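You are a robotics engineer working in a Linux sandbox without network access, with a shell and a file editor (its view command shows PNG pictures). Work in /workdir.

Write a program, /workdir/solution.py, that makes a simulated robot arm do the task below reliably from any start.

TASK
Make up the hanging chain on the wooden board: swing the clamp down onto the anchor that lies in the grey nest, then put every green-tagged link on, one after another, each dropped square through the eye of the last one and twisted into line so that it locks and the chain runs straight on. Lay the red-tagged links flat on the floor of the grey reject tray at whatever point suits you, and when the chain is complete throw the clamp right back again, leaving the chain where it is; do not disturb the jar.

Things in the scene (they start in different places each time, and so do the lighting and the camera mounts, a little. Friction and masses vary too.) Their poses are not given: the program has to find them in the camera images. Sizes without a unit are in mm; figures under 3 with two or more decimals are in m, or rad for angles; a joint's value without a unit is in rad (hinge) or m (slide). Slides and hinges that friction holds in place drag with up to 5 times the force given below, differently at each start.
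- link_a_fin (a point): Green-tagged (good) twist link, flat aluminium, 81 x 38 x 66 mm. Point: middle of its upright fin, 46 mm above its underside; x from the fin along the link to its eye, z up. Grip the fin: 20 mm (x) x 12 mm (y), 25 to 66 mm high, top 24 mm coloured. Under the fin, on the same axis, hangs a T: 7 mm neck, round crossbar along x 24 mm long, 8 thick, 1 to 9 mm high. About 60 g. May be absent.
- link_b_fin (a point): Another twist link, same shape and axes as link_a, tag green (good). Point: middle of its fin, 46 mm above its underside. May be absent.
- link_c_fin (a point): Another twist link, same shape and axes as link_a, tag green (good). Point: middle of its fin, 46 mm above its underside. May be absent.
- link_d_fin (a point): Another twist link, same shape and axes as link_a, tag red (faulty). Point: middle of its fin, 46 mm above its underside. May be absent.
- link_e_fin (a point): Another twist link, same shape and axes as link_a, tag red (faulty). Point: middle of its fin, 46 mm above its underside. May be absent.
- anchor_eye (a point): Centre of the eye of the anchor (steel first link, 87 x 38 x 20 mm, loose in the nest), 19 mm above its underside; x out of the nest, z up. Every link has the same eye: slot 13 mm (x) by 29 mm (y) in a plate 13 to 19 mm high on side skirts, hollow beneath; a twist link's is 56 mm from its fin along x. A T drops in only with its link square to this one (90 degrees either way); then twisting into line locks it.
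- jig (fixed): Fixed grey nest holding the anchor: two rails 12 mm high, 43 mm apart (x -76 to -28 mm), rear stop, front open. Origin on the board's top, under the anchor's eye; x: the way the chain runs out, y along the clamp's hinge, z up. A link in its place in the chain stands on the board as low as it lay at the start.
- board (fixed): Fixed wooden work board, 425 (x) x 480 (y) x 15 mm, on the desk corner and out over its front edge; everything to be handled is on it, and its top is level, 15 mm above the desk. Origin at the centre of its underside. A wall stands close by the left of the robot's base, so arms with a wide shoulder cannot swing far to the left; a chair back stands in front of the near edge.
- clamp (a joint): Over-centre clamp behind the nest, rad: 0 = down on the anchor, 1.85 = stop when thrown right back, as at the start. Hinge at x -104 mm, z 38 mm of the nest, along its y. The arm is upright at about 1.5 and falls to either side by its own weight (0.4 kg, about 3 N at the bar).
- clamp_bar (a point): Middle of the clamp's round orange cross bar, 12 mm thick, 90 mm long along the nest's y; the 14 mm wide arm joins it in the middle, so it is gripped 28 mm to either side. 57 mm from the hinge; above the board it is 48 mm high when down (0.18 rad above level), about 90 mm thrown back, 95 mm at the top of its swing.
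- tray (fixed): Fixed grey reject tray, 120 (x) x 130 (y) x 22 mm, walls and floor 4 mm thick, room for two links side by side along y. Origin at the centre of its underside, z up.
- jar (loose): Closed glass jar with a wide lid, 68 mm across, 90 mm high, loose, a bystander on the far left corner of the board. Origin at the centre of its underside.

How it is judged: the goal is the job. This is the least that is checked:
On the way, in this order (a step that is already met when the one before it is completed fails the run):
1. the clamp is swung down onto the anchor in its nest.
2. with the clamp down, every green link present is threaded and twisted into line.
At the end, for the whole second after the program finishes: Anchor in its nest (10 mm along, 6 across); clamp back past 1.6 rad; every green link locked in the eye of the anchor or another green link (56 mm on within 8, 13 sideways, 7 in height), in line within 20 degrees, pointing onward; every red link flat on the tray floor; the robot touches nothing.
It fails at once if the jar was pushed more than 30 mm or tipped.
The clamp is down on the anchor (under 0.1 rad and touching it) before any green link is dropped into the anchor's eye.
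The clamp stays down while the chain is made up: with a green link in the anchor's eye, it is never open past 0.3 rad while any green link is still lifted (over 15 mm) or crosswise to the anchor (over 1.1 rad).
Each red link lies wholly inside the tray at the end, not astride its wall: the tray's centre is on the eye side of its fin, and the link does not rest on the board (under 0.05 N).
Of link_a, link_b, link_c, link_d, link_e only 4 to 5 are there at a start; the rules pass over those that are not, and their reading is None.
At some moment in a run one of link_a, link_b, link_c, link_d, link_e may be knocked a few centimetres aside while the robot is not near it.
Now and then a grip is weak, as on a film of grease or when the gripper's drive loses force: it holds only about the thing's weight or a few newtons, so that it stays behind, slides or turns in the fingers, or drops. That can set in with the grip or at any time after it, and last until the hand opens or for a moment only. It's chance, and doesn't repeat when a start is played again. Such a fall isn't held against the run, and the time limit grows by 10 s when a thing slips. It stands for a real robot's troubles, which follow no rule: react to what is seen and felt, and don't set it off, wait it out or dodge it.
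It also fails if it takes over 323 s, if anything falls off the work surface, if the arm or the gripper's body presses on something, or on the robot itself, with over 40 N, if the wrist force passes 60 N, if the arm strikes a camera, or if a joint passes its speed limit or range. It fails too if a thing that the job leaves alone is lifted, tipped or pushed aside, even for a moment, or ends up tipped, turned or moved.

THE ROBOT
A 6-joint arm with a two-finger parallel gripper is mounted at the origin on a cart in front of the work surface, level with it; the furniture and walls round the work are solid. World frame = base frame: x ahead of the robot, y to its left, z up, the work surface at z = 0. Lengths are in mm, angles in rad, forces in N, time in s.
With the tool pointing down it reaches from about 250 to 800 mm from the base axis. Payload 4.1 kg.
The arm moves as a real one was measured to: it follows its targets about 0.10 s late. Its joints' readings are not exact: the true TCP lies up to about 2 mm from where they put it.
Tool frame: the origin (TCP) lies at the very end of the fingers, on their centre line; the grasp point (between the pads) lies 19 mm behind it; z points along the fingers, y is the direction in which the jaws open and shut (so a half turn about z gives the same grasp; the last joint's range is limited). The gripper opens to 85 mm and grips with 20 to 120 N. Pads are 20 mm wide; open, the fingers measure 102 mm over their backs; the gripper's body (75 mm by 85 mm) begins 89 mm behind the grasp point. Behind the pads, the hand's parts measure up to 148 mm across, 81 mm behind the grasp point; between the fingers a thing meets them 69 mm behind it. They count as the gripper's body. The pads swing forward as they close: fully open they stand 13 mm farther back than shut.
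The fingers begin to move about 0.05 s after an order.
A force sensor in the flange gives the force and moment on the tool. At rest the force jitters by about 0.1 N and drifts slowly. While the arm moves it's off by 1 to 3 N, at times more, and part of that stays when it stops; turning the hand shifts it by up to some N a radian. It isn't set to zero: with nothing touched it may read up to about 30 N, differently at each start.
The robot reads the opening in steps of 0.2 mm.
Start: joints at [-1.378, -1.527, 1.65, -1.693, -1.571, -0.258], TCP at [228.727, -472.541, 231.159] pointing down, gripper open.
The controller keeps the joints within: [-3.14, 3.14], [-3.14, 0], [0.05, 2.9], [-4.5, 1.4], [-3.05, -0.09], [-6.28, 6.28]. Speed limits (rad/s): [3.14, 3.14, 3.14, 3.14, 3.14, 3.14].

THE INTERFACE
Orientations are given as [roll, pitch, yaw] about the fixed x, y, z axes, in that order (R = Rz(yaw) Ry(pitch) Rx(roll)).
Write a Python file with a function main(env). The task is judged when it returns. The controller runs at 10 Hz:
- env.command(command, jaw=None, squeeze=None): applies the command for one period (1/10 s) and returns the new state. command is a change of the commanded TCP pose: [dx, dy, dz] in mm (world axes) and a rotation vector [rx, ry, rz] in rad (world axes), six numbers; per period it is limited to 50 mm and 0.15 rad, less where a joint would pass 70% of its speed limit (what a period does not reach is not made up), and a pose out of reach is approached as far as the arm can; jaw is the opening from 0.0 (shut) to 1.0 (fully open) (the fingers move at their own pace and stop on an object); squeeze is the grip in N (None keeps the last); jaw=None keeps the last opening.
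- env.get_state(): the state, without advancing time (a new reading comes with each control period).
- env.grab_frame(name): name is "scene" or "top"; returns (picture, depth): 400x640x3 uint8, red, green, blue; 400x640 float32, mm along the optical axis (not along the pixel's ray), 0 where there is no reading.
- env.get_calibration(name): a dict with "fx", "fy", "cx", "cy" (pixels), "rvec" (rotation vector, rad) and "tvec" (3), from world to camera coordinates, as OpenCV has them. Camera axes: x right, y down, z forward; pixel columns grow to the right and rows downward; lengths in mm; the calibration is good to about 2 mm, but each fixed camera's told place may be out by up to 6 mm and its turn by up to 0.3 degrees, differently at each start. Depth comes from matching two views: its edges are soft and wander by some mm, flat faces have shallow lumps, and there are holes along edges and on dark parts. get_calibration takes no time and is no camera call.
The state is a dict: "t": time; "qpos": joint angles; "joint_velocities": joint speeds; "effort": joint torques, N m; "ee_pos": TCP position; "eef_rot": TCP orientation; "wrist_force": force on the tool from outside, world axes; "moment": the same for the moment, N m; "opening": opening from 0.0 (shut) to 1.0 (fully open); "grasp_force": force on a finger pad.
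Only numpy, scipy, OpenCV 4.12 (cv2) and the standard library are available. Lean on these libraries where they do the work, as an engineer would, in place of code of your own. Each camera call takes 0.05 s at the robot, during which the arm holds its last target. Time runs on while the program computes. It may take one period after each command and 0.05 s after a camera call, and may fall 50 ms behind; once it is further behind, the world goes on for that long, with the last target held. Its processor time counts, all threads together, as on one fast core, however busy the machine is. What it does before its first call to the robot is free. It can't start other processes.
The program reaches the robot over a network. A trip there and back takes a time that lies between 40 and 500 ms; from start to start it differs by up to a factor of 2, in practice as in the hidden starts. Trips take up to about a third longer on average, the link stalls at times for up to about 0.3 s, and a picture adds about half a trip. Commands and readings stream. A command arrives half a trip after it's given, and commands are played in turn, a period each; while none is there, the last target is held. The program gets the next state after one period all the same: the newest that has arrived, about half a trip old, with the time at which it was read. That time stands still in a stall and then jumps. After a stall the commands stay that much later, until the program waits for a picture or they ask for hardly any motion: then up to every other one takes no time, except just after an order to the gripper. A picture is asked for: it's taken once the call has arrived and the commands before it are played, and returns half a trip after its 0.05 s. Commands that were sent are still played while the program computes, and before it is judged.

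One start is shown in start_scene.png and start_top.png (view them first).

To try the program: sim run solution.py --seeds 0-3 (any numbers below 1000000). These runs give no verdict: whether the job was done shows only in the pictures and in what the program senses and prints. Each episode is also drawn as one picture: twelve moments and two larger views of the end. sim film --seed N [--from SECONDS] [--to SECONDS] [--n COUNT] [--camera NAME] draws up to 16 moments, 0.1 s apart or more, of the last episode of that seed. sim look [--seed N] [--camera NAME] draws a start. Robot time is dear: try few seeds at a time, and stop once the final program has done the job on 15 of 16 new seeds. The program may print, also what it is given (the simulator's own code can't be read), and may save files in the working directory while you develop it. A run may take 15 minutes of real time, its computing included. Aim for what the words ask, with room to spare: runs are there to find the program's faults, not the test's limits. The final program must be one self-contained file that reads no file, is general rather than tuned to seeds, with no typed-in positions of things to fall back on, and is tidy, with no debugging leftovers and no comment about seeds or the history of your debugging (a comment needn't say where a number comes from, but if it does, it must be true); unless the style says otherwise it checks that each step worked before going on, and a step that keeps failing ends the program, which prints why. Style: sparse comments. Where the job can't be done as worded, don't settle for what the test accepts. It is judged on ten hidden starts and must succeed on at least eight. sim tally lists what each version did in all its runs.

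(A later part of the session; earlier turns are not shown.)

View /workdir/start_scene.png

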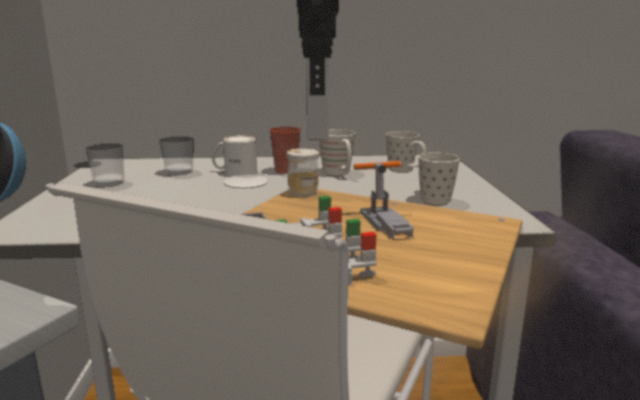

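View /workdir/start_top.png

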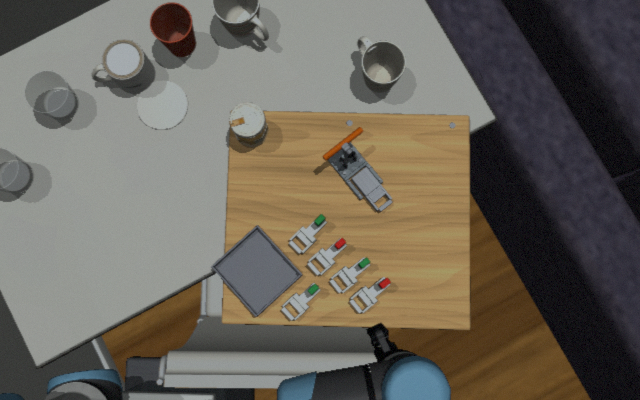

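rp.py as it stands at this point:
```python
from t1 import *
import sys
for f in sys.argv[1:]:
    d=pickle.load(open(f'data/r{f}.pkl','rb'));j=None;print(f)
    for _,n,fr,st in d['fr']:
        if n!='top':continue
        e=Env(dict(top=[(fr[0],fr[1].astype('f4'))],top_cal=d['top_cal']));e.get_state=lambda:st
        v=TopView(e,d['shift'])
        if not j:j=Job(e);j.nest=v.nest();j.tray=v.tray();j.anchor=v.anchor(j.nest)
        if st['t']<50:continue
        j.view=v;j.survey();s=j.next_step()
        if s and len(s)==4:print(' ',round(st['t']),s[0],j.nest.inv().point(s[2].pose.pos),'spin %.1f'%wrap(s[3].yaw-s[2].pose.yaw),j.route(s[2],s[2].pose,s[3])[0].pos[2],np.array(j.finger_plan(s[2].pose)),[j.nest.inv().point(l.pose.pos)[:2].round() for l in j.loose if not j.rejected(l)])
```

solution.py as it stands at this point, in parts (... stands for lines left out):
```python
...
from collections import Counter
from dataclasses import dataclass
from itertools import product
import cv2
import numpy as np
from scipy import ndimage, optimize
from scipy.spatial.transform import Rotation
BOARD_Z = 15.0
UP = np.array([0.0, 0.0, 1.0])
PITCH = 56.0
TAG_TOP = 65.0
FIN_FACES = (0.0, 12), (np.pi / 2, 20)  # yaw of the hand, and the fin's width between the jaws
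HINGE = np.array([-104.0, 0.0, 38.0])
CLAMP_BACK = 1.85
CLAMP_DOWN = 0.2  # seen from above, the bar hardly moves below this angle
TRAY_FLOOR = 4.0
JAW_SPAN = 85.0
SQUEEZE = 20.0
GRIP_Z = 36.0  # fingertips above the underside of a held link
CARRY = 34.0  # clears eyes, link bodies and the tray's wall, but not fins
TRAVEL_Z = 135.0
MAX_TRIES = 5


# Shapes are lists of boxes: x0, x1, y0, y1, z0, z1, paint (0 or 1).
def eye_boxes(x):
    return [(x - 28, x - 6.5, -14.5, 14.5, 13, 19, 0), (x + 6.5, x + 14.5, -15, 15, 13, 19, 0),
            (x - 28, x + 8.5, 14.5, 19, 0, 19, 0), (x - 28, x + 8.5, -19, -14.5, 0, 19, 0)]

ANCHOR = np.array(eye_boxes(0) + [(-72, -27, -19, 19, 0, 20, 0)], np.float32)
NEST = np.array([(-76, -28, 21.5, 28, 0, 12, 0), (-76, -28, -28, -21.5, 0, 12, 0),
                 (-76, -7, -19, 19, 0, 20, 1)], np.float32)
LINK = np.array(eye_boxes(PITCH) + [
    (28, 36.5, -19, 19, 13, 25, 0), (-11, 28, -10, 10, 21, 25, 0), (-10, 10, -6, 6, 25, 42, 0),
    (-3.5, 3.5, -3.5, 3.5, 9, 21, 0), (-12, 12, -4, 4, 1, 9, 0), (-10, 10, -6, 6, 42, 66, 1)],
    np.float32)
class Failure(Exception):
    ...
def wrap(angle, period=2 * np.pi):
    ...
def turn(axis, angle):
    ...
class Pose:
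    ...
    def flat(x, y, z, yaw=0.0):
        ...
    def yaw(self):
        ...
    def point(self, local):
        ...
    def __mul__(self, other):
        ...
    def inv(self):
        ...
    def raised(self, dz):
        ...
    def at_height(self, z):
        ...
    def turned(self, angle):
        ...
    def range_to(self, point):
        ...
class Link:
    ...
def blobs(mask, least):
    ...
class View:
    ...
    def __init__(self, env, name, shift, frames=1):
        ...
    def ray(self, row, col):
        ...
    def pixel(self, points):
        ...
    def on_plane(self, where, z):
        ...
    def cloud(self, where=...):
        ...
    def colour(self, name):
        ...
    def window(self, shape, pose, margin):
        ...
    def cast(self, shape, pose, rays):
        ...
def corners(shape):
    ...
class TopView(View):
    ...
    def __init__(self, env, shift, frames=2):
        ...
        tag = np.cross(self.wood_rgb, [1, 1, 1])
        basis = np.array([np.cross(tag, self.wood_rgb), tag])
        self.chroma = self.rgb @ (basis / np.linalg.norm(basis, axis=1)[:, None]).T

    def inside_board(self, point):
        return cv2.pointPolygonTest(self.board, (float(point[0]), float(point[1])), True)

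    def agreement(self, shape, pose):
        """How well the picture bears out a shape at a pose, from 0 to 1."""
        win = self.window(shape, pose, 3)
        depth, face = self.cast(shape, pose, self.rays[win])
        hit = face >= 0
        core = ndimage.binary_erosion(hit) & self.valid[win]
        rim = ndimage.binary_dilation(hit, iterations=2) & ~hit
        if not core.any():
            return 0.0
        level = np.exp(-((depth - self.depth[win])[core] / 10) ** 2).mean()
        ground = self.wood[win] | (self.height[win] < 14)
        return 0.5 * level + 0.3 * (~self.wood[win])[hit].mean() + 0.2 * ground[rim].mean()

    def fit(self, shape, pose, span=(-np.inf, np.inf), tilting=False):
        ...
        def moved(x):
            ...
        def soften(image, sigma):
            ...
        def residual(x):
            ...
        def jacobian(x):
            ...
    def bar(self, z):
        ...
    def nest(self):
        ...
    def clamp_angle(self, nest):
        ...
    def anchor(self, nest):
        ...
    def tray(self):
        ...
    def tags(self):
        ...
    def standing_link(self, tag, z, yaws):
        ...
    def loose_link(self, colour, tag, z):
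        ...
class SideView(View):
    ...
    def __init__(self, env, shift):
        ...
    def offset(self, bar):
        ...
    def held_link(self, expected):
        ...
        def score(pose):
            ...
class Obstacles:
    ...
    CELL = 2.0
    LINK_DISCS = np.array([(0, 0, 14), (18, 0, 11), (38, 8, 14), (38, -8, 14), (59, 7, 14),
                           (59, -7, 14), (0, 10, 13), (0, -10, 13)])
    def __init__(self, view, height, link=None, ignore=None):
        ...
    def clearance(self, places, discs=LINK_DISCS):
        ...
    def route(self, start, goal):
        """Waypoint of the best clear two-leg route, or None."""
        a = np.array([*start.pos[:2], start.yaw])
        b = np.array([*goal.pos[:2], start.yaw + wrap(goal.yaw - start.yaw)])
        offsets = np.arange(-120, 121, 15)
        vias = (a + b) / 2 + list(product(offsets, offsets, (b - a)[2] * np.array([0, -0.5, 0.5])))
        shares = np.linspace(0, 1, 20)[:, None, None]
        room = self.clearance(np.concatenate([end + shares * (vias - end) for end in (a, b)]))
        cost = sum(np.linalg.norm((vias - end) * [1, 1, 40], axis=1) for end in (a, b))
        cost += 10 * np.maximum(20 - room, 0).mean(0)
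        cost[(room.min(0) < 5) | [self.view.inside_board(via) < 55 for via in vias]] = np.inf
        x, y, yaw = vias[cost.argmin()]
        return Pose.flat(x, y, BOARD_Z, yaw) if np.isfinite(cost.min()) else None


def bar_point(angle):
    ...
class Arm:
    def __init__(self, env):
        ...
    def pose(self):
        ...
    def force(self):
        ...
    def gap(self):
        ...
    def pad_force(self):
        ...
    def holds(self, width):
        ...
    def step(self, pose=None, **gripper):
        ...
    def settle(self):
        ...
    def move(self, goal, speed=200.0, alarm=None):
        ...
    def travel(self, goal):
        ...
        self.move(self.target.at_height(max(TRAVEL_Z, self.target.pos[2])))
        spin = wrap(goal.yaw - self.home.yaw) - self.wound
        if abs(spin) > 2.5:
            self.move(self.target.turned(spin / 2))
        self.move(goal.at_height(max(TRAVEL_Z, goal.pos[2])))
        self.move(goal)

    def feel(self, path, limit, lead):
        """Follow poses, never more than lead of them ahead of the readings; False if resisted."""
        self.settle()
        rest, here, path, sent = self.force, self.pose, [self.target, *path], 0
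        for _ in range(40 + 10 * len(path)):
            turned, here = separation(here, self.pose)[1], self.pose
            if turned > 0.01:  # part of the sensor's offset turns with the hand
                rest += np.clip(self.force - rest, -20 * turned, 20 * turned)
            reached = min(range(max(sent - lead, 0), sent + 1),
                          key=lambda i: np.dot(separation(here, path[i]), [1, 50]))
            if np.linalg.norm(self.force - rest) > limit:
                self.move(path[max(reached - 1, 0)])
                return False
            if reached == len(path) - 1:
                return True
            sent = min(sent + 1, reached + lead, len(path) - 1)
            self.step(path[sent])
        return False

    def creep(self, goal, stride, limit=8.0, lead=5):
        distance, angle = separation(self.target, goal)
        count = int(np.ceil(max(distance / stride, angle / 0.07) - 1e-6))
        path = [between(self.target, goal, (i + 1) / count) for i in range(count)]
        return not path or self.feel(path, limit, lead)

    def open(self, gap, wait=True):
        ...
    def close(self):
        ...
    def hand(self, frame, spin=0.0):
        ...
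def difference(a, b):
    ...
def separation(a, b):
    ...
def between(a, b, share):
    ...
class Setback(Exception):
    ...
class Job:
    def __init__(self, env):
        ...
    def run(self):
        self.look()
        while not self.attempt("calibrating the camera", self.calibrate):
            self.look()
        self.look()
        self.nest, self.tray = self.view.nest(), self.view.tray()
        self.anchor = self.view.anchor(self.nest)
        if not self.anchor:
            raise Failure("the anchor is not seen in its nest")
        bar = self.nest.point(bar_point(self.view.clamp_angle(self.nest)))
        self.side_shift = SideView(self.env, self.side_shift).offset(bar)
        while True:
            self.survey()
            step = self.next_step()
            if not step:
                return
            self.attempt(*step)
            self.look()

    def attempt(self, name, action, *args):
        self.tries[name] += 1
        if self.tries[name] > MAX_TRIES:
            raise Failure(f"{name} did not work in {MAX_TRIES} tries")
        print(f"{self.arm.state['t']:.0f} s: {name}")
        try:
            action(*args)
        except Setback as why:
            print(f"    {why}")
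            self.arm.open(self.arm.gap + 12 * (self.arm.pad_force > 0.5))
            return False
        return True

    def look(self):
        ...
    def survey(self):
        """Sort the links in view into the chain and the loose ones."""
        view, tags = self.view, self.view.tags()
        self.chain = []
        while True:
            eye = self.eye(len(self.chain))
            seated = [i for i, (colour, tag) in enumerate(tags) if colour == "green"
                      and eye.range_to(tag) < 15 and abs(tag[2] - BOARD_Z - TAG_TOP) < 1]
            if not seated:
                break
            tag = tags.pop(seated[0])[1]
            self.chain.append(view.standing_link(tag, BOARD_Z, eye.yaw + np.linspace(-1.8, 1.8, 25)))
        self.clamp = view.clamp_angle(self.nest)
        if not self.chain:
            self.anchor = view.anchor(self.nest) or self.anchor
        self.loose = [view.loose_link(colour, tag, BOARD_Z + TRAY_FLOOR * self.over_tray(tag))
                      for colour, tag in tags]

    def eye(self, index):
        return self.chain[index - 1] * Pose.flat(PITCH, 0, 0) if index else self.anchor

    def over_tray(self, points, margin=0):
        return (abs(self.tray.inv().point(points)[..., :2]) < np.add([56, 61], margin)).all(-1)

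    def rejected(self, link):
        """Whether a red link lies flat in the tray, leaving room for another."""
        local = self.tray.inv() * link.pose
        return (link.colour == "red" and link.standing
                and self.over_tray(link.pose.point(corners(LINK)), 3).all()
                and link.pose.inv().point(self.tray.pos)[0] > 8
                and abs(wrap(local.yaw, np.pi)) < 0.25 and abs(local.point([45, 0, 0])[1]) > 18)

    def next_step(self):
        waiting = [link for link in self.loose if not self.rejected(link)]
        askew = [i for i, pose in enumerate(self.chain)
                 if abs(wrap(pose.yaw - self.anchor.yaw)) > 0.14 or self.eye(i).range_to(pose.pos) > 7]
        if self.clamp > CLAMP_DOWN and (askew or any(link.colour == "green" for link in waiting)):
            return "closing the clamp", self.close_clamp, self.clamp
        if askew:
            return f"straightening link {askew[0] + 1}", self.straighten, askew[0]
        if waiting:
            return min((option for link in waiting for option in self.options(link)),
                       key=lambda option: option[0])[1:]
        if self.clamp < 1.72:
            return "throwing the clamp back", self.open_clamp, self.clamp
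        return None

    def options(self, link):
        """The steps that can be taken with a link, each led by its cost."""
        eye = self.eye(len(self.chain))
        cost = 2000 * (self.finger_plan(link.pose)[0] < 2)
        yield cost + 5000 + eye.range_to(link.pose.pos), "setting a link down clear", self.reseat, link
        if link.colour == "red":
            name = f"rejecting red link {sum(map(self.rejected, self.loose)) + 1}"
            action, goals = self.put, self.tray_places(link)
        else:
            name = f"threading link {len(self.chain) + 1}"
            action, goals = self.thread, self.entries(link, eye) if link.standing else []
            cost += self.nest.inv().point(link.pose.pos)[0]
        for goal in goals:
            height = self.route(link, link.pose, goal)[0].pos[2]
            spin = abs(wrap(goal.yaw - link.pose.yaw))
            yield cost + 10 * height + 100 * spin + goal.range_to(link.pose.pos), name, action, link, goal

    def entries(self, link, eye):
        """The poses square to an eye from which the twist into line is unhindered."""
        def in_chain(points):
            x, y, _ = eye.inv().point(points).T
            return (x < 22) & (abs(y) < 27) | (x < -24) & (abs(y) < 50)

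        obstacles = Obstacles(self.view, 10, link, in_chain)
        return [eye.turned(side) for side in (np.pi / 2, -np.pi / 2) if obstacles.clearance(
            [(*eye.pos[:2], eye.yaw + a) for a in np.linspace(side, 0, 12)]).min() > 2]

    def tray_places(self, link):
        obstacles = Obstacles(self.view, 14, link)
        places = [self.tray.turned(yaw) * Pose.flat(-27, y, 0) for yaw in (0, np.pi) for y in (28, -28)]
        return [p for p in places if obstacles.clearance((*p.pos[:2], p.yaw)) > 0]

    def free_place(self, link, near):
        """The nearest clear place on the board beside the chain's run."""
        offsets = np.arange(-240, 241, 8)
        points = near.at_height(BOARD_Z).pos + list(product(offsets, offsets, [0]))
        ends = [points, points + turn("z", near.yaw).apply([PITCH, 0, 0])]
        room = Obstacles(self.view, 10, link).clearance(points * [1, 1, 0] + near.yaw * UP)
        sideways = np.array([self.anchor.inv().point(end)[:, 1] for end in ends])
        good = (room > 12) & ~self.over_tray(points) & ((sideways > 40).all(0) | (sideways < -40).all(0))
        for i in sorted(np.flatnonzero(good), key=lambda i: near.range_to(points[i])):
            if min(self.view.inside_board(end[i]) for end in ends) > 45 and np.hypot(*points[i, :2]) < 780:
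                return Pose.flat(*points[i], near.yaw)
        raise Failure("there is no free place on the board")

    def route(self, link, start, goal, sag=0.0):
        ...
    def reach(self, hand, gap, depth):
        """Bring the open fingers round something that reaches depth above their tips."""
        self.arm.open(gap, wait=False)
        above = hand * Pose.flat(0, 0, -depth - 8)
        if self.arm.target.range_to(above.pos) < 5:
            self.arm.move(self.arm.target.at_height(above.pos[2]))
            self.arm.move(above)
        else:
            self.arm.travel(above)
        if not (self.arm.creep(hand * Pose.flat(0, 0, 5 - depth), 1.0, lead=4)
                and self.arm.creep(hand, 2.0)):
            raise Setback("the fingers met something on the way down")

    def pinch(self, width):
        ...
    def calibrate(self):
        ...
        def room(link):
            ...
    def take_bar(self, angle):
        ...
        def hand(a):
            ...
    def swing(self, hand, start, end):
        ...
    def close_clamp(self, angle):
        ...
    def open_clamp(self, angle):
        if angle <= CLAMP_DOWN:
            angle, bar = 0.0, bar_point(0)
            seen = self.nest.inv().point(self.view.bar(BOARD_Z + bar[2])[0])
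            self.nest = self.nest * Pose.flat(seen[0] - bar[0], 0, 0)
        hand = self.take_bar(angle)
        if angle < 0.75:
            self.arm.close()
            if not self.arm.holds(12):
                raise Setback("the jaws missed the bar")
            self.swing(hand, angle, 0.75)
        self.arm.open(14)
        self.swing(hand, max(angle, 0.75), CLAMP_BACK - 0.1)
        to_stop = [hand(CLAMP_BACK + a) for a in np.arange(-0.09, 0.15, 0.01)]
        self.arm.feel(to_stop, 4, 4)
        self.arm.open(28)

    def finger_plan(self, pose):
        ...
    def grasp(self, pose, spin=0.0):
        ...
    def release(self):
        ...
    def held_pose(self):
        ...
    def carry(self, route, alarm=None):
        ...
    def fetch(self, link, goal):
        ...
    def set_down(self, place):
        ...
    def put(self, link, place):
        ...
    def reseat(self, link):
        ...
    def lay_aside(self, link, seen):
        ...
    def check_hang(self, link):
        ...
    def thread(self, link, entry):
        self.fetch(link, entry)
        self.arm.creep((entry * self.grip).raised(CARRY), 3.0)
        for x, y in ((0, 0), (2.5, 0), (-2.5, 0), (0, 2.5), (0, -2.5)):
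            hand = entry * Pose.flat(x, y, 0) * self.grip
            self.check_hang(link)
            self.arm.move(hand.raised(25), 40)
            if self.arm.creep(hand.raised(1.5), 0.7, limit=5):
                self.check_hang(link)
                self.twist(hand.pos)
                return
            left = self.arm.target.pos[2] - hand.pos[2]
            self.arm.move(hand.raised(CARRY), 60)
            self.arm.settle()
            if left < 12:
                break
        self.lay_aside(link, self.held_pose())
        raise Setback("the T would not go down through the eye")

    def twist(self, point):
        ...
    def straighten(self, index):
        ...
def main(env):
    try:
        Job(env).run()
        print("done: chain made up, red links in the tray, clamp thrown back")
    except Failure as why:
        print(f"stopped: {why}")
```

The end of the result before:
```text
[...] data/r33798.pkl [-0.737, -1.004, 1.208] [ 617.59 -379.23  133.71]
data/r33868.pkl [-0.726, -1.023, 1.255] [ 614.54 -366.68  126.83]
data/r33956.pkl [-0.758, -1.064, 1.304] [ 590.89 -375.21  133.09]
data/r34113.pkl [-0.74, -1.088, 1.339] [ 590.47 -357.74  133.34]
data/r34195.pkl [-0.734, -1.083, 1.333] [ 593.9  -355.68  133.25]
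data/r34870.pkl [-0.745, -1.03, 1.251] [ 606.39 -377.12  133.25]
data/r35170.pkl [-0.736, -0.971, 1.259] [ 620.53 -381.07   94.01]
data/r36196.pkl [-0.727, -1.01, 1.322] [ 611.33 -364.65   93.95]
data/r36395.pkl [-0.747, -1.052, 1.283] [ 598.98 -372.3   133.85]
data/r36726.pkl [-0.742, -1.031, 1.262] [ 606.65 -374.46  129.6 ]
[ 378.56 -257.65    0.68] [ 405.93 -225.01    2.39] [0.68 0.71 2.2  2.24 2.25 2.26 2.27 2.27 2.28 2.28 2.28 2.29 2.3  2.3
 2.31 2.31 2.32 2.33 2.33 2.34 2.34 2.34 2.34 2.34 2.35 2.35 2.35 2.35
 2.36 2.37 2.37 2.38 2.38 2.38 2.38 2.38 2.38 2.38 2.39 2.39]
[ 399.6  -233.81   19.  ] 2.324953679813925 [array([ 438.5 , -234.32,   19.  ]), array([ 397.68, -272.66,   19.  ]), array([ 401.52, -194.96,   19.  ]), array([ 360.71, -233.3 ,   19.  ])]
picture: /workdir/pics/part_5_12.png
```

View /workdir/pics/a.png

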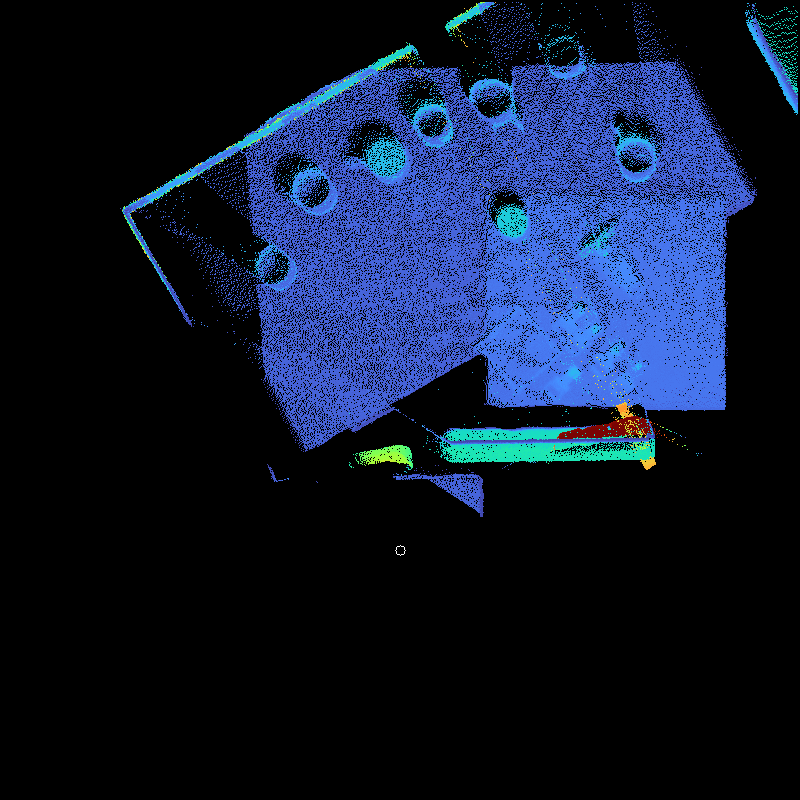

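```bash
cd /workdir; python3 - <<'E'
s=open('solution.py').read()
def R(a,b):
    global s
    assert s.count(a)==1,a
    s=s.replace(a,b)
def B(a,b,new):
    global s
    i=s.index(a);j=s.index(b,i);s=s[:i]+new+s[j:]
R("MAX_TRIES = 5\n","REACH = 460.0, 780.0  # nearer the base, the elbow can lean back into the wall\nMAX_TRIES = 5\n")
R('''        places = [self.tray.turned(yaw) * Pose.flat(-27, y, 0) for yaw in (0, np.pi) for y in (28, -28)]
''','''        pairs = [[self.tray.turned(k * np.pi / 2) * Pose.flat(-27, y, 0) for y in (27, -27)]
                 for k in range(4)]
        places = max(pairs, key=lambda pair: min(np.hypot(*p.pos[:2]) for p in pair))
''')
R('''    def tray_places(self, link):
''','''    def tray_places(self, link):
        """The free ones of two places side by side in the tray, fins away from the robot."""
''')
R('''    def agreement(self''','''    def workable(self, point):
        return self.inside_board(point) > 45 and REACH[0] < np.hypot(*point[:2]) < REACH[1]

    def agreement(self''')
R("[self.view.inside_board(via) < 55 for via in vias]","[not self.view.workable(via) for via in vias]")
R("if min(self.view.inside_board(end[i]) for end in ends) > 45 and np.hypot(*points[i, :2]) < 780:","if all(self.view.workable(end[i]) for end in ends):")
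B("    def rejected(self","    def next_step",'''    def rejected(self, link):
        """Whether a red link lies flat in the tray, leaving room for any that is still to come."""
        local = self.tray.inv() * link.pose
        to_one_side = abs(wrap(local.yaw, np.pi / 2)) < 0.25 and abs(local.inv().pos[1]) > 18
        last = all(self.over_tray(other.pose.pos) for other in self.loose if other.colour == "red")
        return (link.colour == "red" and link.standing and (last or to_one_side)
                and self.over_tray(link.pose.point(corners(LINK)), 3).all() and local.inv().pos[0] > 8)

''')
R("np.add([56, 61], margin)","61 + margin")
R('''        yield cost + 5000 + eye.range_to(link.pose.pos), "setting a link down clear", self.reseat, link
''','''        if not link.standing:
            cost -= 10000
        yield cost + 5000 + eye.range_to(link.pose.pos), "setting a link down clear", self.reseat, link
''')
R('''        obstacles = Obstacles(self.view, 10, link, in_chain)
''','''        if any(eye.range_to(point) < 27 for other in self.loose if other is not link
               for point in other.pose.point(corners(LINK))):
            return []
        obstacles = Obstacles(self.view, 10, link, in_chain)
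''')
R("limit=8.0, lead=5)","limit=6.0)");R("self.feel(path, limit, lead)","self.feel(path, limit)");R("def feel(self, path, limit, lead):","def feel(self, path, limit, lead=4):")
R("1.0, lead=4)","1.0)");R("self.arm.creep(hand, 2.0)","self.arm.creep(hand, 1.6)");R("raised(CARRY), 3.0)","raised(CARRY), 1.6)");R("22, 5)","22)");R("to_stop, 4, 4)","to_stop, 4)")
R('''            if not step:
                return
''','''            if not step:
                return self.summary()
''')
R('''    def attempt(self''','''    def summary(self):
        skew = max((abs(wrap(pose.yaw - self.anchor.yaw)) for pose in self.chain), default=0)
        return (f"{len(self.chain)} links in line within {np.degrees(skew):.1f} degrees, "
                f"{len(self.loose)} in the tray, clamp back at {self.clamp:.2f} rad")

    def attempt(self''')
R('''        Job(env).run()
        print("done: chain made up, red links in the tray, clamp thrown back")''','''        print(f"done: {Job(env).run()}")''')
R('''        while True:
            self.survey()
            step = self.next_step()
''','''        count = len(self.view.tags())
        while True:
            self.survey()
            missing = len(self.chain) + len(self.loose) < count
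            step = ("looking for a missing link", self.look) if missing else self.next_step()
''')
open('solution.py','w').write(s)
E
python3 t3.py | grep -E "Fail|Err"; python3 rp.py 33448 32781 | cut -c1-90 && { cat solution.py dbg.py inj2.py > i2.py; sim run i2.py --seeds 12,14,15,16 | grep -v "^          clamp.*chain [^!]*$"; }; sed -n '1,60p;425,1000p' solution.py
```

```text
33448
  62 rejecting red link 1 [ -32.81 -124.98   -0.  ] spin 0.1 49.0 [69.44  0.   12.   26.  
  79 rejecting red link 1 [ -18.19 -210.45   19.72] spin 0.0 49.0 [54.12  0.   12.   26.  
  99 threading link 1 [ 65.41 -67.37  -0.  ] spin -0.1 49.0 [39.54  0.   12.   26.    0.  
  191 threading link 3 [  4.1 -42.3  -0. ] spin -0.1 49.0 [22.68  0.   12.   26.    0.  ] 
  204 threading link 3 [  4.27 -42.3   -0.  ] spin -0.1 49.0 [22.9  0.  12.  26.   0. ] [a
32781
  59 rejecting red link 1 [ -28.23 -124.44   -0.  ] spin 0.0 49.0 [28.92  0.   12.   26.  
  74 rejecting red link 1 [ -28.28 -123.31   -0.  ] spin 0.0 49.0 [28.92  0.   12.   26.  
  92 threading link 1 [  28.41 -116.25   -0.  ] spin -0.1 49.0 [27.05  0.   12.   26.    0
  123 rejecting red link 2 [  83.56 -115.01   -0.  ] spin 0.0 49.0 [18.6  0.  12.  26.   0
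  141 threading link 2 [ 129.26 -100.96   -0.  ] spin -0.1 49.0 [117.66   0.    12.    26.
  153 threading link 2 [ 129.17 -100.7    -0.  ] spin -0.1 49.0 [117.72   0.    12.    26.
  176 threading link 3 [  44.66 -226.21   -0.  ] spin 0.0 49.0 [35.25  0.   12.   26.    0
  211 threading link 3 [119.23 -43.13  -0.  ] spin 0.1 49.0 [39.85  0.   12.   26.    0.  
  223 threading link 3 [119.48 -42.24  -0.  ] spin 0.1 49.0 [39.56  0.   12.   26.    0.  
seed 12: ran (313.06 s, 15.62 s of it while the program computed)
  peaks (forces smoothed over 0.04 s; joint_speed as a share of its limit): {'wrist_N': 13.38, 'joint_speed': 0.57}
  printed:
    0 s: calibrating the camera
        corrected by 4.5 mm, which needs confirming
    23 s: calibrating the camera
          shift [-0.5 -4.5  0. ] [-0.1 -0.  -0.4] anchor [ 1.4 -1.1  0. ]
    46 s: closing the clamp
    65 s: rejecting red link 1
        INJECTED DROP [-29.9  -3.    0. ]
          clamp -0.10 chain loose g0.86 g0.86 g0.87 r!TILT0.80 r0.86
    81 s: rejecting red link 1
          HIGH 69.0
    102 s: threading link 1
        INJECTED DROP [12.1 -2.1  0. ]
          clamp -0.10 chain loose g!TILT0.84 g0.83 g0.86 r[-26.9  27.7]0.79 r0.88
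    120 s: setting a link down clear
          HIGH 111.0
    147 s: threading link 1
          HIGH 91.0
    178 s: threading link 2
          HIGH 91.0
        the link was felt to slip in the fingers
    205 s: threading link 2
          HIGH 91.0
    237 s: threading link 3
    267 s: rejecting red link 2
    287 s: throwing the clamp back
    done: 3 links in line within 0.2 degrees, 2 in the tray, clamp back at 1.85 rad
    data/r36395.pkl
seed 14: ran (276.33 s, 16.05 s of it while the program computed)
  peaks (forces smoothed over 0.04 s; joint_speed as a share of its limit): {'wrist_N': 10.86, 'joint_speed': 0.56}
  printed:
    0 s: calibrating the camera
        corrected by 5.7 mm, which needs confirming
    20 s: calibrating the camera
          shift [ 0.7 -5.7  0. ] [ 0.7 -3.7 -3. ] anchor [ 2.9 -0.5  0. ]
    41 s: closing the clamp
    58 s: rejecting red link 1
        INJECTED DROP [-34.7  -5.2   0. ]
          clamp -0.03 chain loose g0.89 g0.86 g0.88 r!TILT0.81 r0.87
    74 s: rejecting red link 1
          HIGH 69.0
    94 s: rejecting red link 2
    113 s: threading link 1
        INJECTED DROP [ 13.2 -12.2   0. ]
          clamp -0.03 chain loose g!TILT0.79 g0.88 g0.88 r[ 25.7 -26.6]0.84 r[-28.3 -30.4]0.84
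    128 s: setting a link down clear
        the grip feels weak
          HIGH 69.0
    150 s: threading link 1
    173 s: threading link 2
        INJECTED DROP [-6.7  8.   0. ]
          clamp -0.03 chain [-0.9 -0.8  0.6] loose g!TILT0.85 g0.88 r[ 25.8 -26.6]0.83 r[-28.1 -30.4]0.83
    188 s: setting a link down clear
          HIGH 69.0
    207 s: threading link 2
    229 s: threading link 3
    254 s: throwing the clamp back
    done: 3 links in line within 0.7 degrees, 2 in the tray, clamp back at 1.85 rad
    data/r32848.pkl
seed 15: ran (323.98 s, 14.32 s of it while the program computed)
  peaks (forces smoothed over 0.04 s; joint_speed as a share of its limit): {'wrist_N': 16.59, 'joint_speed': 0.58}
  printed:
    0 s: calibrating the camera
        corrected by 3.1 mm, which needs confirming
    23 s: calibrating the camera
          shift [-0.2 -3.1  0. ] [-1.7  4.7  1. ] anchor [ 2.9 -1.2  0. ]
    46 s: closing the clamp
    65 s: rejecting red link 1
        INJECTED DROP [-32.5 -12.2   0. ]
          clamp -0.08 chain loose g0.87 g0.83 g0.86 r!TILT0.81
    82 s: rejecting red link 1
          HIGH 69.0
    103 s: threading link 1
        INJECTED DROP [-0.6 11.1  0. ]
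          clamp -0.07 chain loose g!TILT0.84 g0.88 g0.88 r[-27.2  27.6]0.78
    119 s: setting a link down clear
          HIGH 69.0
    141 s: threading link 1
    166 s: threading link 2
        INJECTED DROP [ 9.7 -9.7  0. ]
          clamp -0.08 chain [-0.1  0.2 -0.2] loose g!TILT0.83 g0.87 r[-27.3  27.7]0.81
    182 s: setting a link down clear
          HIGH 69.0
          HIGH 64.0
        the link slipped out of the fingers
          clamp -0.08 chain [-0.1  0.1  0.1] loose g!TILT0.80 g0.87 r[-27.3  27.6]0.80
    196 s: setting a link down clear
          HIGH 69.0
    219 s: threading link 2
          HIGH 64.0
        the link was felt to slip in the fingers
    246 s: threading link 2
    272 s: threading link 3
    299 s: throwing the clamp back
    done: 3 links in line within 0.4 degrees, 1 in the tray, clamp back at 1.85 rad
    data/r33448.pkl
seed 16: ran (288.25 s, 13.32 s of it while the program computed)
  peaks (forces smoothed over 0.04 s; joint_speed as a share of its limit): {'wrist_N': 12.37, 'joint_speed': 0.58}
  printed:
    0 s: calibrating the camera
        corrected by 5.6 mm, which needs confirming
    25 s: calibrating the camera
          shift [2.2 4.7 0. ] [-0.1  0.7  0.7] anchor [ 2.8 -1.   0. ]
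    48 s: closing the clamp
    68 s: rejecting red link 1
        INJECTED DROP [-25.2  -6.9   0. ]
          clamp -0.06 chain loose g0.86 g0.85 r!TILT0.77 r0.86
    86 s: rejecting red link 1
          HIGH 69.0
    109 s: threading link 1
        INJECTED DROP [-9.4 -2.4  0. ]
          clamp -0.06 chain loose g!TILT0.81 g0.86 r0.87 r[-29.9  27.7]0.80
    126 s: setting a link down clear
          HIGH 69.0
    148 s: threading link 1
    175 s: rejecting red link 2
    196 s: threading link 2
        INJECTED DROP [-9.1 -3.7  0. ]
          clamp -0.07 chain [-0.5 -2.4  5.2] loose g!TILT0.79 r[-27.1 -26.1]0.85 r[-30.   27.7]0.80
    214 s: setting a link down clear
          HIGH 69.0
    236 s: threading link 2
    262 s: throwing the clamp back
    done: 2 links in line within 5.4 degrees, 2 in the tray, clamp back at 1.86 rad
    data/r34365.pkl
seed 12 drawn, picture: /workdir/pics/film_79_12.png
seed 14 drawn, picture: /workdir/pics/film_79_14.png
seed 15 drawn, picture: /workdir/pics/film_79_15.png
seed 16 drawn, picture: /workdir/pics/film_79_16.png
4 run
"""Make up the twist-link chain. Lengths in mm, angles in rad, forces in N."""
from collections import Counter
from dataclasses import dataclass
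from itertools import product

import cv2
import numpy as np
from scipy import ndimage, optimize
from scipy.spatial.transform import Rotation

BOARD_Z = 15.0
UP = np.array([0.0, 0.0, 1.0])
PITCH = 56.0
TAG_TOP = 65.0
FIN_FACES = (0.0, 12), (np.pi / 2, 20)  # yaw of the hand, and the fin's width between the jaws
HINGE = np.array([-104.0, 0.0, 38.0])
CLAMP_BACK = 1.85
CLAMP_DOWN = 0.2  # seen from above, the bar hardly moves below this angle
TRAY_FLOOR = 4.0
JAW_SPAN = 85.0
SQUEEZE = 20.0
GRIP_Z = 36.0  # fingertips above the underside of a held link
CARRY = 34.0  # clears eyes, link bodies and the tray's wall, but not fins
TRAVEL_Z = 135.0
REACH = 460.0, 780.0  # nearer the base, the elbow can lean back into the wall
MAX_TRIES = 5


# Shapes are lists of boxes: x0, x1, y0, y1, z0, z1, paint (0 or 1).
def eye_boxes(x):
    return [(x - 28, x - 6.5, -14.5, 14.5, 13, 19, 0), (x + 6.5, x + 14.5, -15, 15, 13, 19, 0),
            (x - 28, x + 8.5, 14.5, 19, 0, 19, 0), (x - 28, x + 8.5, -19, -14.5, 0, 19, 0)]


ANCHOR = np.array(eye_boxes(0) + [(-72, -27, -19, 19, 0, 20, 0)], np.float32)
NEST = np.array([(-76, -28, 21.5, 28, 0, 12, 0), (-76, -28, -28, -21.5, 0, 12, 0),
                 (-76, -7, -19, 19, 0, 20, 1)], np.float32)
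LINK = np.array(eye_boxes(PITCH) + [
    (28, 36.5, -19, 19, 13, 25, 0), (-11, 28, -10, 10, 21, 25, 0), (-10, 10, -6, 6, 25, 42, 0),
    (-3.5, 3.5, -3.5, 3.5, 9, 21, 0), (-12, 12, -4, 4, 1, 9, 0), (-10, 10, -6, 6, 42, 66, 1)],
    np.float32)


class Failure(Exception):
    pass


def wrap(angle, period=2 * np.pi):
    return (angle + period / 2) % period - period / 2


def turn(axis, angle):
    return Rotation.from_euler(axis, angle)


@dataclass(eq=False)
class Pose:
    pos: np.ndarray
    rot: Rotation

    """Middle of the clamp's bar in the nest's frame."""
    return HINGE + 57 * np.array([np.cos(angle + 0.18), 0, np.sin(angle + 0.18)])


class Arm:
    def __init__(self, env):
        self.env = env
        self.state = env.get_state()
        self.target = self.home = self.pose
        self.wound = 0.0

    @property
    def pose(self):
        return Pose(np.array(self.state["ee_pos"]), turn("xyz", self.state["eef_rot"]))

    @property
    def force(self):
        return np.array(self.state["wrist_force"])

    @property
    def gap(self):
        return JAW_SPAN * self.state["opening"]

    @property
    def pad_force(self):
        return self.state["grasp_force"]

    def holds(self, width):
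        return abs(self.gap - width) < 3.5

    def step(self, pose=None, **gripper):
        pose = pose or self.target
        change = np.concatenate(difference(self.target, pose))
        self.state = self.env.command(change, **gripper)
        self.target = pose
        self.wound += change[5]

    def settle(self):
        calm = 0
        for _ in range(25):
            before = self.state["t"]
            self.step()
            distance, angle = separation(self.pose, self.target)
            speed = np.abs(self.state["joint_velocities"]).max()
            still = distance < 2 and angle < 0.01 and speed < 0.01
            calm = calm + (self.state["t"] > before) if still else 0
            if calm == 2:
                return

    def move(self, goal, speed=200.0, alarm=None):
        """Move smoothly at a mean speed in mm/s; False if the alarm cut it short."""
        start = self.target
        distance, angle = separation(start, goal)
        count = int(np.ceil(10 * max(distance / speed, angle / 0.85, np.sqrt(distance) / 15)))
        for i in range(1, count + 1):
            self.step(between(start, goal, (1 - np.cos(np.pi * i / count)) / 2))
            if alarm and alarm():
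                return False
        return True

    def travel(self, goal):
        """Take the empty hand up, across and down, unwinding the wrist."""
        self.move(self.target.at_height(max(TRAVEL_Z, self.target.pos[2])))
        spin = wrap(goal.yaw - self.home.yaw) - self.wound
        if abs(spin) > 2.5:
            self.move(self.target.turned(spin / 2))
        self.move(goal.at_height(max(TRAVEL_Z, goal.pos[2])))
        self.move(goal)

    def feel(self, path, limit, lead=4):
        """Follow poses, never more than lead of them ahead of the readings; False if resisted."""
        self.settle()
        rest, here, path, sent = self.force, self.pose, [self.target, *path], 0
        for _ in range(40 + 10 * len(path)):
            turned, here = separation(here, self.pose)[1], self.pose
            if turned > 0.01:  # part of the sensor's offset turns with the hand
                rest += np.clip(self.force - rest, -20 * turned, 20 * turned)
            reached = min(range(max(sent - lead, 0), sent + 1),
                          key=lambda i: np.dot(separation(here, path[i]), [1, 50]))
            if np.linalg.norm(self.force - rest) > limit:
                self.move(path[max(reached - 1, 0)])
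                return False
            if reached == len(path) - 1:
                return True
            sent = min(sent + 1, reached + lead, len(path) - 1)
            self.step(path[sent])
        return False

    def creep(self, goal, stride, limit=6.0):
        distance, angle = separation(self.target, goal)
        count = int(np.ceil(max(distance / stride, angle / 0.07) - 1e-6))
        path = [between(self.target, goal, (i + 1) / count) for i in range(count)]
        return not path or self.feel(path, limit)

    def open(self, gap, wait=True):
        self.step(jaw=gap / JAW_SPAN)
        for _ in range(30 * wait):
            if abs(self.gap - gap) < 2.5:
                return
            self.step()

    def close(self):
        gaps = [self.gap]
        self.step(jaw=0.0, squeeze=SQUEEZE)
        for _ in range(35):
            before = self.state["t"]
            self.step()
            if self.state["t"] > before:
                gaps.append(self.gap)
            if gaps[-1] < gaps[0] - 1 and np.ptp(gaps[-3:]) < 0.3:
                return

    def hand(self, frame, spin=0.0):
        """Tool pose pointing down a frame's z, jaws along its y, that leaves room to turn by spin."""
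        options = [Pose(frame.pos, frame.rot * turn(axis, np.pi)) for axis in "xy"]
        return min(options, key=lambda pose: separation(pose.turned(spin / 2), self.home)[1])


def difference(a, b):
    return b.pos - a.pos, (b.rot * a.rot.inv()).as_rotvec()


def separation(a, b):
    return np.linalg.norm(difference(a, b), axis=1)


def between(a, b, share):
    shift, spin = difference(a, b)
    return Pose(a.pos + share * shift, Rotation.from_rotvec(share * spin) * a.rot)


class Setback(Exception):
    """A step did not work; the job looks again and decides anew."""


class Job:
    def __init__(self, env):
        self.env = env
        self.arm = Arm(env)
        self.shift, self.side_shift = np.zeros(3), np.zeros(3)
        self.view = self.nest = self.tray = self.anchor = self.clamp = None
        self.grip = self.width = None
        self.chain, self.loose = [], []
        self.tries = Counter()

    def run(self):
        self.look()
        while not self.attempt("calibrating the camera", self.calibrate):
            self.look()
        self.look()
        self.nest, self.tray = self.view.nest(), self.view.tray()
        self.anchor = self.view.anchor(self.nest)
        if not self.anchor:
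            raise Failure("the anchor is not seen in its nest")
        bar = self.nest.point(bar_point(self.view.clamp_angle(self.nest)))
        self.side_shift = SideView(self.env, self.side_shift).offset(bar)
        count = len(self.view.tags())
        while True:
            self.survey()
            missing = len(self.chain) + len(self.loose) < count
            step = ("looking for a missing link", self.look) if missing else self.next_step()
            if not step:
                return self.summary()
            self.attempt(*step)
            self.look()

    def summary(self):
        skew = max((abs(wrap(pose.yaw - self.anchor.yaw)) for pose in self.chain), default=0)
< truncated lines 377-434 >
...colour == "green" for link in waiting)):
            return "closing the clamp", self.close_clamp, self.clamp
        if askew:
            return f"straightening link {askew[0] + 1}", self.straighten, askew[0]
        if waiting:
            return min((option for link in waiting for option in self.options(link)),
                       key=lambda option: option[0])[1:]
        if self.clamp < 1.72:
            return "throwing the clamp back", self.open_clamp, self.clamp
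        return None

    def options(self, link):
        """The steps that can be taken with a link, each led by its cost."""
        eye = self.eye(len(self.chain))
        cost = 2000 * (self.finger_plan(link.pose)[0] < 2)
        if not link.standing:
            cost -= 10000
        yield cost + 5000 + eye.range_to(link.pose.pos), "setting a link down clear", self.reseat, link
        if link.colour == "red":
            name = f"rejecting red link {sum(map(self.rejected, self.loose)) + 1}"
            action, goals = self.put, self.tray_places(link)
        else:
            name = f"threading link {len(self.chain) + 1}"
            action, goals = self.thread, self.entries(link, eye) if link.standing else []
            cost += self.nest.inv().point(link.pose.pos)[0]
        for goal in goals:
            height = self.route(link, link.pose, goal)[0].pos[2]
            spin = abs(wrap(goal.yaw - link.pose.yaw))
            yield cost + 10 * height + 100 * spin + goal.range_to(link.pose.pos), name, action, link, goal

    def entries(self, link, eye):
        """The poses square to an eye from which the twist into line is unhindered."""
        def in_chain(points):
            x, y, _ = eye.inv().point(points).T
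            return (x < 22) & (abs(y) < 27) | (x < -24) & (abs(y) < 50)

        if any(eye.range_to(point) < 27 for other in self.loose if other is not link
               for point in other.pose.point(corners(LINK))):
            return []
        obstacles = Obstacles(self.view, 10, link, in_chain)
        return [eye.turned(side) for side in (np.pi / 2, -np.pi / 2) if obstacles.clearance(
            [(*eye.pos[:2], eye.yaw + a) for a in np.linspace(side, 0, 12)]).min() > 2]

    def tray_places(self, link):
        """The free ones of two places side by side in the tray, fins away from the robot."""
        obstacles = Obstacles(self.view, 14, link)
        pairs = [[self.tray.turned(k * np.pi / 2) * Pose.flat(-27, y, 0) for y in (27, -27)]
                 for k in range(4)]
        places = max(pairs, key=lambda pair: min(np.hypot(*p.pos[:2]) for p in pair))
        return [p for p in places if obstacles.clearance((*p.pos[:2], p.yaw)) > 0]

    def free_place(self, link, near):
        """The nearest clear place on the board beside the chain's run."""
        offsets = np.arange(-240, 241, 8)
        points = near.at_height(BOARD_Z).pos + list(product(offsets, offsets, [0]))
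        ends = [points, points + turn("z", near.yaw).apply([PITCH, 0, 0])]
        room = Obstacles(self.view, 10, link).clearance(points * [1, 1, 0] + near.yaw * UP)
        sideways = np.array([self.anchor.inv().point(end)[:, 1] for end in ends])
        good = (room > 12) & ~self.over_tray(points) & ((sideways > 40).all(0) | (sideways < -40).all(0))
        for i in sorted(np.flatnonzero(good), key=lambda i: near.range_to(points[i])):
            if all(self.view.workable(end[i]) for end in ends):
                return Pose.flat(*points[i], near.yaw)
        raise Failure("there is no free place on the board")

    def route(self, link, start, goal, sag=0.0):
        """Poses that carry a link from over start to over goal, as low as there is room for."""
        start = Pose.flat(*start.pos, start.yaw)
        for height in (CARRY, 76):
            via = Obstacles(self.view, height - 2, link).route(start, goal)
            if via:
                break
        else:
            height, via = 112, between(start, goal, 0.5)
        return [pose.at_height(BOARD_Z + height + sag) for pose in (start, via, goal)]

    def reach(self, hand, gap, depth):
        """Bring the open fingers round something that reaches depth above their tips."""
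        self.arm.open(gap, wait=False)
        above = hand * Pose.flat(0, 0, -depth - 8)
        if self.arm.target.range_to(above.pos) < 5:
            self.arm.move(self.arm.target.at_height(above.pos[2]))
            self.arm.move(above)
        else:
            self.arm.travel(above)
        if not (self.arm.creep(hand * Pose.flat(0, 0, 5 - depth), 1.0)
                and self.arm.creep(hand, 1.6)):
            raise Setback("the fingers met something on the way down")

    def pinch(self, width):
        """Centre a fin between the jaws, giving way if its link is pushed against something."""
        for _ in range(4):
            rest = self.arm.force
            self.arm.close()
            if not self.arm.holds(width):
                raise Setback("the jaws missed the fin")
            push = self.arm.target.rot.inv().apply(self.arm.force - rest)[1]
            self.arm.open(width + 12)
            if abs(push) < 2:
                return
            self.arm.move(self.arm.target * Pose.flat(0, np.clip(0.4 * push, -6, 6), 0))
            self.arm.settle()
        raise Setback("the link does not slide to the middle of the jaws")

    def calibrate(self):
        """Centre a fin in the jaws both ways, and shift the camera until it sees the fin there."""
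        links = [self.view.loose_link(colour, tag, BOARD_Z) for colour, tag in self.view.tags()]
        standing = [link for link in links if link.standing]
        if not standing:
            raise Failure("no standing link is in view")

        def room(link):
            places = [(*link.pose.point([x, 0, 0])[:2], link.pose.yaw) for x in (-12, 12)]
            return Obstacles(self.view, 10, link).clearance(places).min()

        pose = max(standing, key=room).pose
        for yaw, width in FIN_FACES:
            self.reach(self.arm.hand(pose * Pose.flat(0, 0, GRIP_Z, yaw)), width + 30, 66 - GRIP_Z)
            self.pinch(width)
            pose = Pose(self.arm.target.at_height(BOARD_Z).pos, pose.rot)
        self.look()
        _, tag = min(self.view.tags(), key=lambda found: pose.range_to(found[1]))
        seen = self.view.standing_link(tag, BOARD_Z, pose.yaw + np.linspace(-0.6, 0.6, 9))
        error = pose.range_to(seen.pos)
        if error > 18 or abs(wrap(seen.yaw - pose.yaw)) > 0.06:
            raise Setback("the link moved after it was centred")
        self.shift[:2] += (pose.pos - seen.pos)[:2]
        if error > 2:
            raise Setback(f"corrected by {error:.1f} mm, which needs confirming")

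    def take_bar(self, angle):
        """Put the open jaws round the bar; returns the hand's pose as a function of the angle."""
        fins = [link.pose for link in self.loose]
        side = max((-30, 30), key=lambda y: min(
            [55] + [fin.range_to(self.nest.point(bar_point(0) + [0, y, 0])) for fin in fins]))

        def hand(a):
            # The bar rolls along the front pad as the clamp turns.
            tip = bar_point(a) + [0, side, 6.5 * a - 22]
            return self.arm.hand(self.nest * Pose.flat(*tip, np.pi / 2))

        self.reach(hand(angle), 28, 28 - 6.5 * angle)
        return hand

    def swing(self, hand, start, end):
        angles = np.linspace(start, end, int(abs(end - start) / 0.04) + 2)[1:]
        if not self.arm.feel([hand(a) for a in angles], 22):
            raise Setback("the clamp resists")

    def close_clamp(self, angle):
        hand = self.take_bar(angle)
        self.arm.open(14)
        self.swing(hand, angle, 0.4)
        for gap in np.arange(14, 30, 0.8):
            self.arm.open(gap, wait=False)
        self.arm.open(30)

    def open_clamp(self, angle):
        if angle <= CLAMP_DOWN:
            angle, bar = 0.0, bar_point(0)
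            seen = self.nest.inv().point(self.view.bar(BOARD_Z + bar[2])[0])
            self.nest = self.nest * Pose.flat(seen[0] - bar[0], 0, 0)
        hand = self.take_bar(angle)
        if angle < 0.75:
            self.arm.close()
            if not self.arm.holds(12):
                raise Setback("the jaws missed the bar")
            self.swing(hand, angle, 0.75)
        self.arm.open(14)
        self.swing(hand, max(angle, 0.75), CLAMP_BACK - 0.1)
        to_stop = [hand(CLAMP_BACK + a) for a in np.arange(-0.09, 0.15, 0.01)]
        self.arm.feel(to_stop, 4)
        self.arm.open(28)

    def finger_plan(self, pose):
        """Room, yaw, fin width, gap and sideways offset of a grasp that clears other fins and the bar."""
        outline = np.array(list(product((-10, -5, 0, 5, 10), (-6, 0, 6), (45, 66))))
        others = [other for other in self.chain + [link.pose for link in self.loose] if other is not pose]
        bar = self.nest.point(bar_point(self.clamp) + list(product((-6, 6), range(-45, 46, 5), [0])))
        points = np.concatenate([bar] + [other.point(outline) for other in others])
        plans = []
        for (yaw, width), (slack, offset) in product(FIN_FACES, ((14, 0), (14, 5), (14, -5), (4, 0))):
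            x, y, z = (pose * Pose.flat(0, 0, GRIP_Z, yaw)).inv().point(points).T
            outside = np.maximum([abs(x) - 11, abs(y - offset) - (width + slack) / 2 - 9, -z], 0)
            plans.append((np.linalg.norm(outside, axis=0).min(), yaw, width, width + slack, offset))
        return max(plans, key=lambda plan: min(plan[0], 3))

    def grasp(self, pose, spin=0.0):
        _, yaw, self.width, gap, offset = self.finger_plan(pose)
        hand = self.arm.hand(pose * Pose.flat(0, 0, GRIP_Z, yaw), spin)
        self.grip = pose.inv() * hand
        aside = (pose.rot * turn("z", yaw)).apply([0, offset, 0])
        self.reach(Pose(hand.pos + aside, hand.rot), gap, 66 - GRIP_Z)
        for _ in range(2):
            self.arm.close()
            if not self.arm.holds(self.width):
                raise Setback("the jaws missed the fin")
            if self.arm.pad_force > 0.7 * SQUEEZE:
                return
            print("    the grip feels weak")
            self.release()
        raise Setback("the jaws do not grip firmly")

    def release(self):
        self.arm.open(self.width + 12)

    def held_pose(self):
        if not self.arm.holds(self.width):
            raise Setback("the link slipped out of the fingers")
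        return self.arm.target * self.grip.inv()

    def carry(self, route, alarm=None):
        """Lift the link and take it along a route; False if the alarm went off."""
        lifted = self.arm.target.at_height(max(route[0].pos[2] + GRIP_Z, self.arm.target.pos[2]))
        for hand, speed in [(lifted, 50)] + [(pose * self.grip, 75) for pose in route]:
            if not self.arm.move(hand, speed, alarm):
                return False
        self.arm.settle()
        return not (alarm and alarm())

    def fetch(self, link, goal):
        """Bring a link over a goal; a change in the pads' force tells that it has shifted."""
        if link.pose.rot.apply(UP)[2] < 0.7:
            raise Failure(f"a {link.colour} link has fallen over")
        route = self.route(link, link.pose, goal, 0 if link.standing else 20)
        self.grasp(link.pose, wrap(goal.yaw - link.pose.yaw))
        firm = self.arm.pad_force
        if self.carry(route, lambda: abs(self.arm.pad_force - firm) > 0.8):
            return
        self.arm.settle()
        here = self.held_pose()
        if link.standing and here.range_to(link.pose.pos) < 8:
            self.set_down(link.pose)
        elif link.colour == "red" and here.range_to(goal.pos) < 12:
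            self.set_down(goal)
        else:
            self.lay_aside(link, SideView(self.env, self.side_shift).held_link(here))
        raise Setback("the link was felt to slip in the fingers")

    def set_down(self, place):
        """Lower the link; if it meets early, it hangs nose down, and the hand draws back to lay it."""
        hand = place * self.grip
        self.arm.creep(hand.at_height(self.arm.target.pos[2]), 1.3)
        if not self.arm.creep(hand.raised(0.5), 1.3, limit=4):
            left = self.arm.target.pos[2] - hand.pos[2]
            self.arm.creep(place * Pose.flat(-min(left, 12), 0, 1) * self.grip, 0.7, limit=12)
        self.release()

    def put(self, link, place):
        self.fetch(link, place)
        self.set_down(place)

    def reseat(self, link):
        self.put(link, self.free_place(link, link.pose))

    def lay_aside(self, link, seen):
        """Lay the held link, which hangs as seen, on the board to be taken afresh."""
        here = self.held_pose()
        slip = here.inv() * seen
        sag = max(-slip.point(corners(LINK))[:, 2].min(), 15)
        pads, nose = (TAG_TOP + GRIP_Z) / 2 * UP, Pose.flat(PITCH + 8.5, 0, 0)
        place = self.free_place(link, here)
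        leans = [place * nose * Pose(np.zeros(3), turn("y", pitch)) * nose.inv()
                 for pitch in np.arange(slip.rot.as_rotvec()[1], 0.1, -0.2)]
        path = [Pose(lean.point(slip.inv().point(pads)) - pads, place.rot) for lean in leans]
        self.carry(self.route(link, here, (path + [place])[0], sag),
                   lambda: not self.arm.holds(self.width))
        self.held_pose()
        if all(self.arm.creep(pose * self.grip, 1.3, limit=12) for pose in path):
            self.set_down(place)

    def check_hang(self, link):
        here = self.held_pose()
        seen = SideView(self.env, self.side_shift).held_link(here)
        if seen is not here:
            self.lay_aside(link, seen)
            raise Setback("the link was seen to have slipped in the fingers")

    def thread(self, link, entry):
        self.fetch(link, entry)
        self.arm.creep((entry * self.grip).raised(CARRY), 1.6)
        for x, y in ((0, 0), (2.5, 0), (-2.5, 0), (0, 2.5), (0, -2.5)):
            hand = entry * Pose.flat(x, y, 0) * self.grip
            self.check_hang(link)
            self.arm.move(hand.raised(25), 40)
            if self.arm.creep(hand.raised(1.5), 0.7, limit=5):
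                self.check_hang(link)
                self.twist(hand.pos)
                return
            left = self.arm.target.pos[2] - hand.pos[2]
            self.arm.move(hand.raised(CARRY), 60)
            self.arm.settle()
            if left < 12:
                break
        self.lay_aside(link, self.held_pose())
        raise Setback("the T would not go down through the eye")

    def twist(self, point):
        hand = Pose.flat(*point[:2], BOARD_Z, self.anchor.yaw) * self.grip
        if not self.arm.creep(hand.raised(1.5), 1.0, limit=10):
            raise Setback("the link resists being twisted")
        self.arm.move(hand.raised(0.3))
        self.release()

    def straighten(self, index):
        self.grasp(self.chain[index])
        self.twist(self.eye(index).pos)


def main(env):
    try:
        print(f"done: {Job(env).run()}")
    except Failure as why:
        print(f"stopped: {why}")
```

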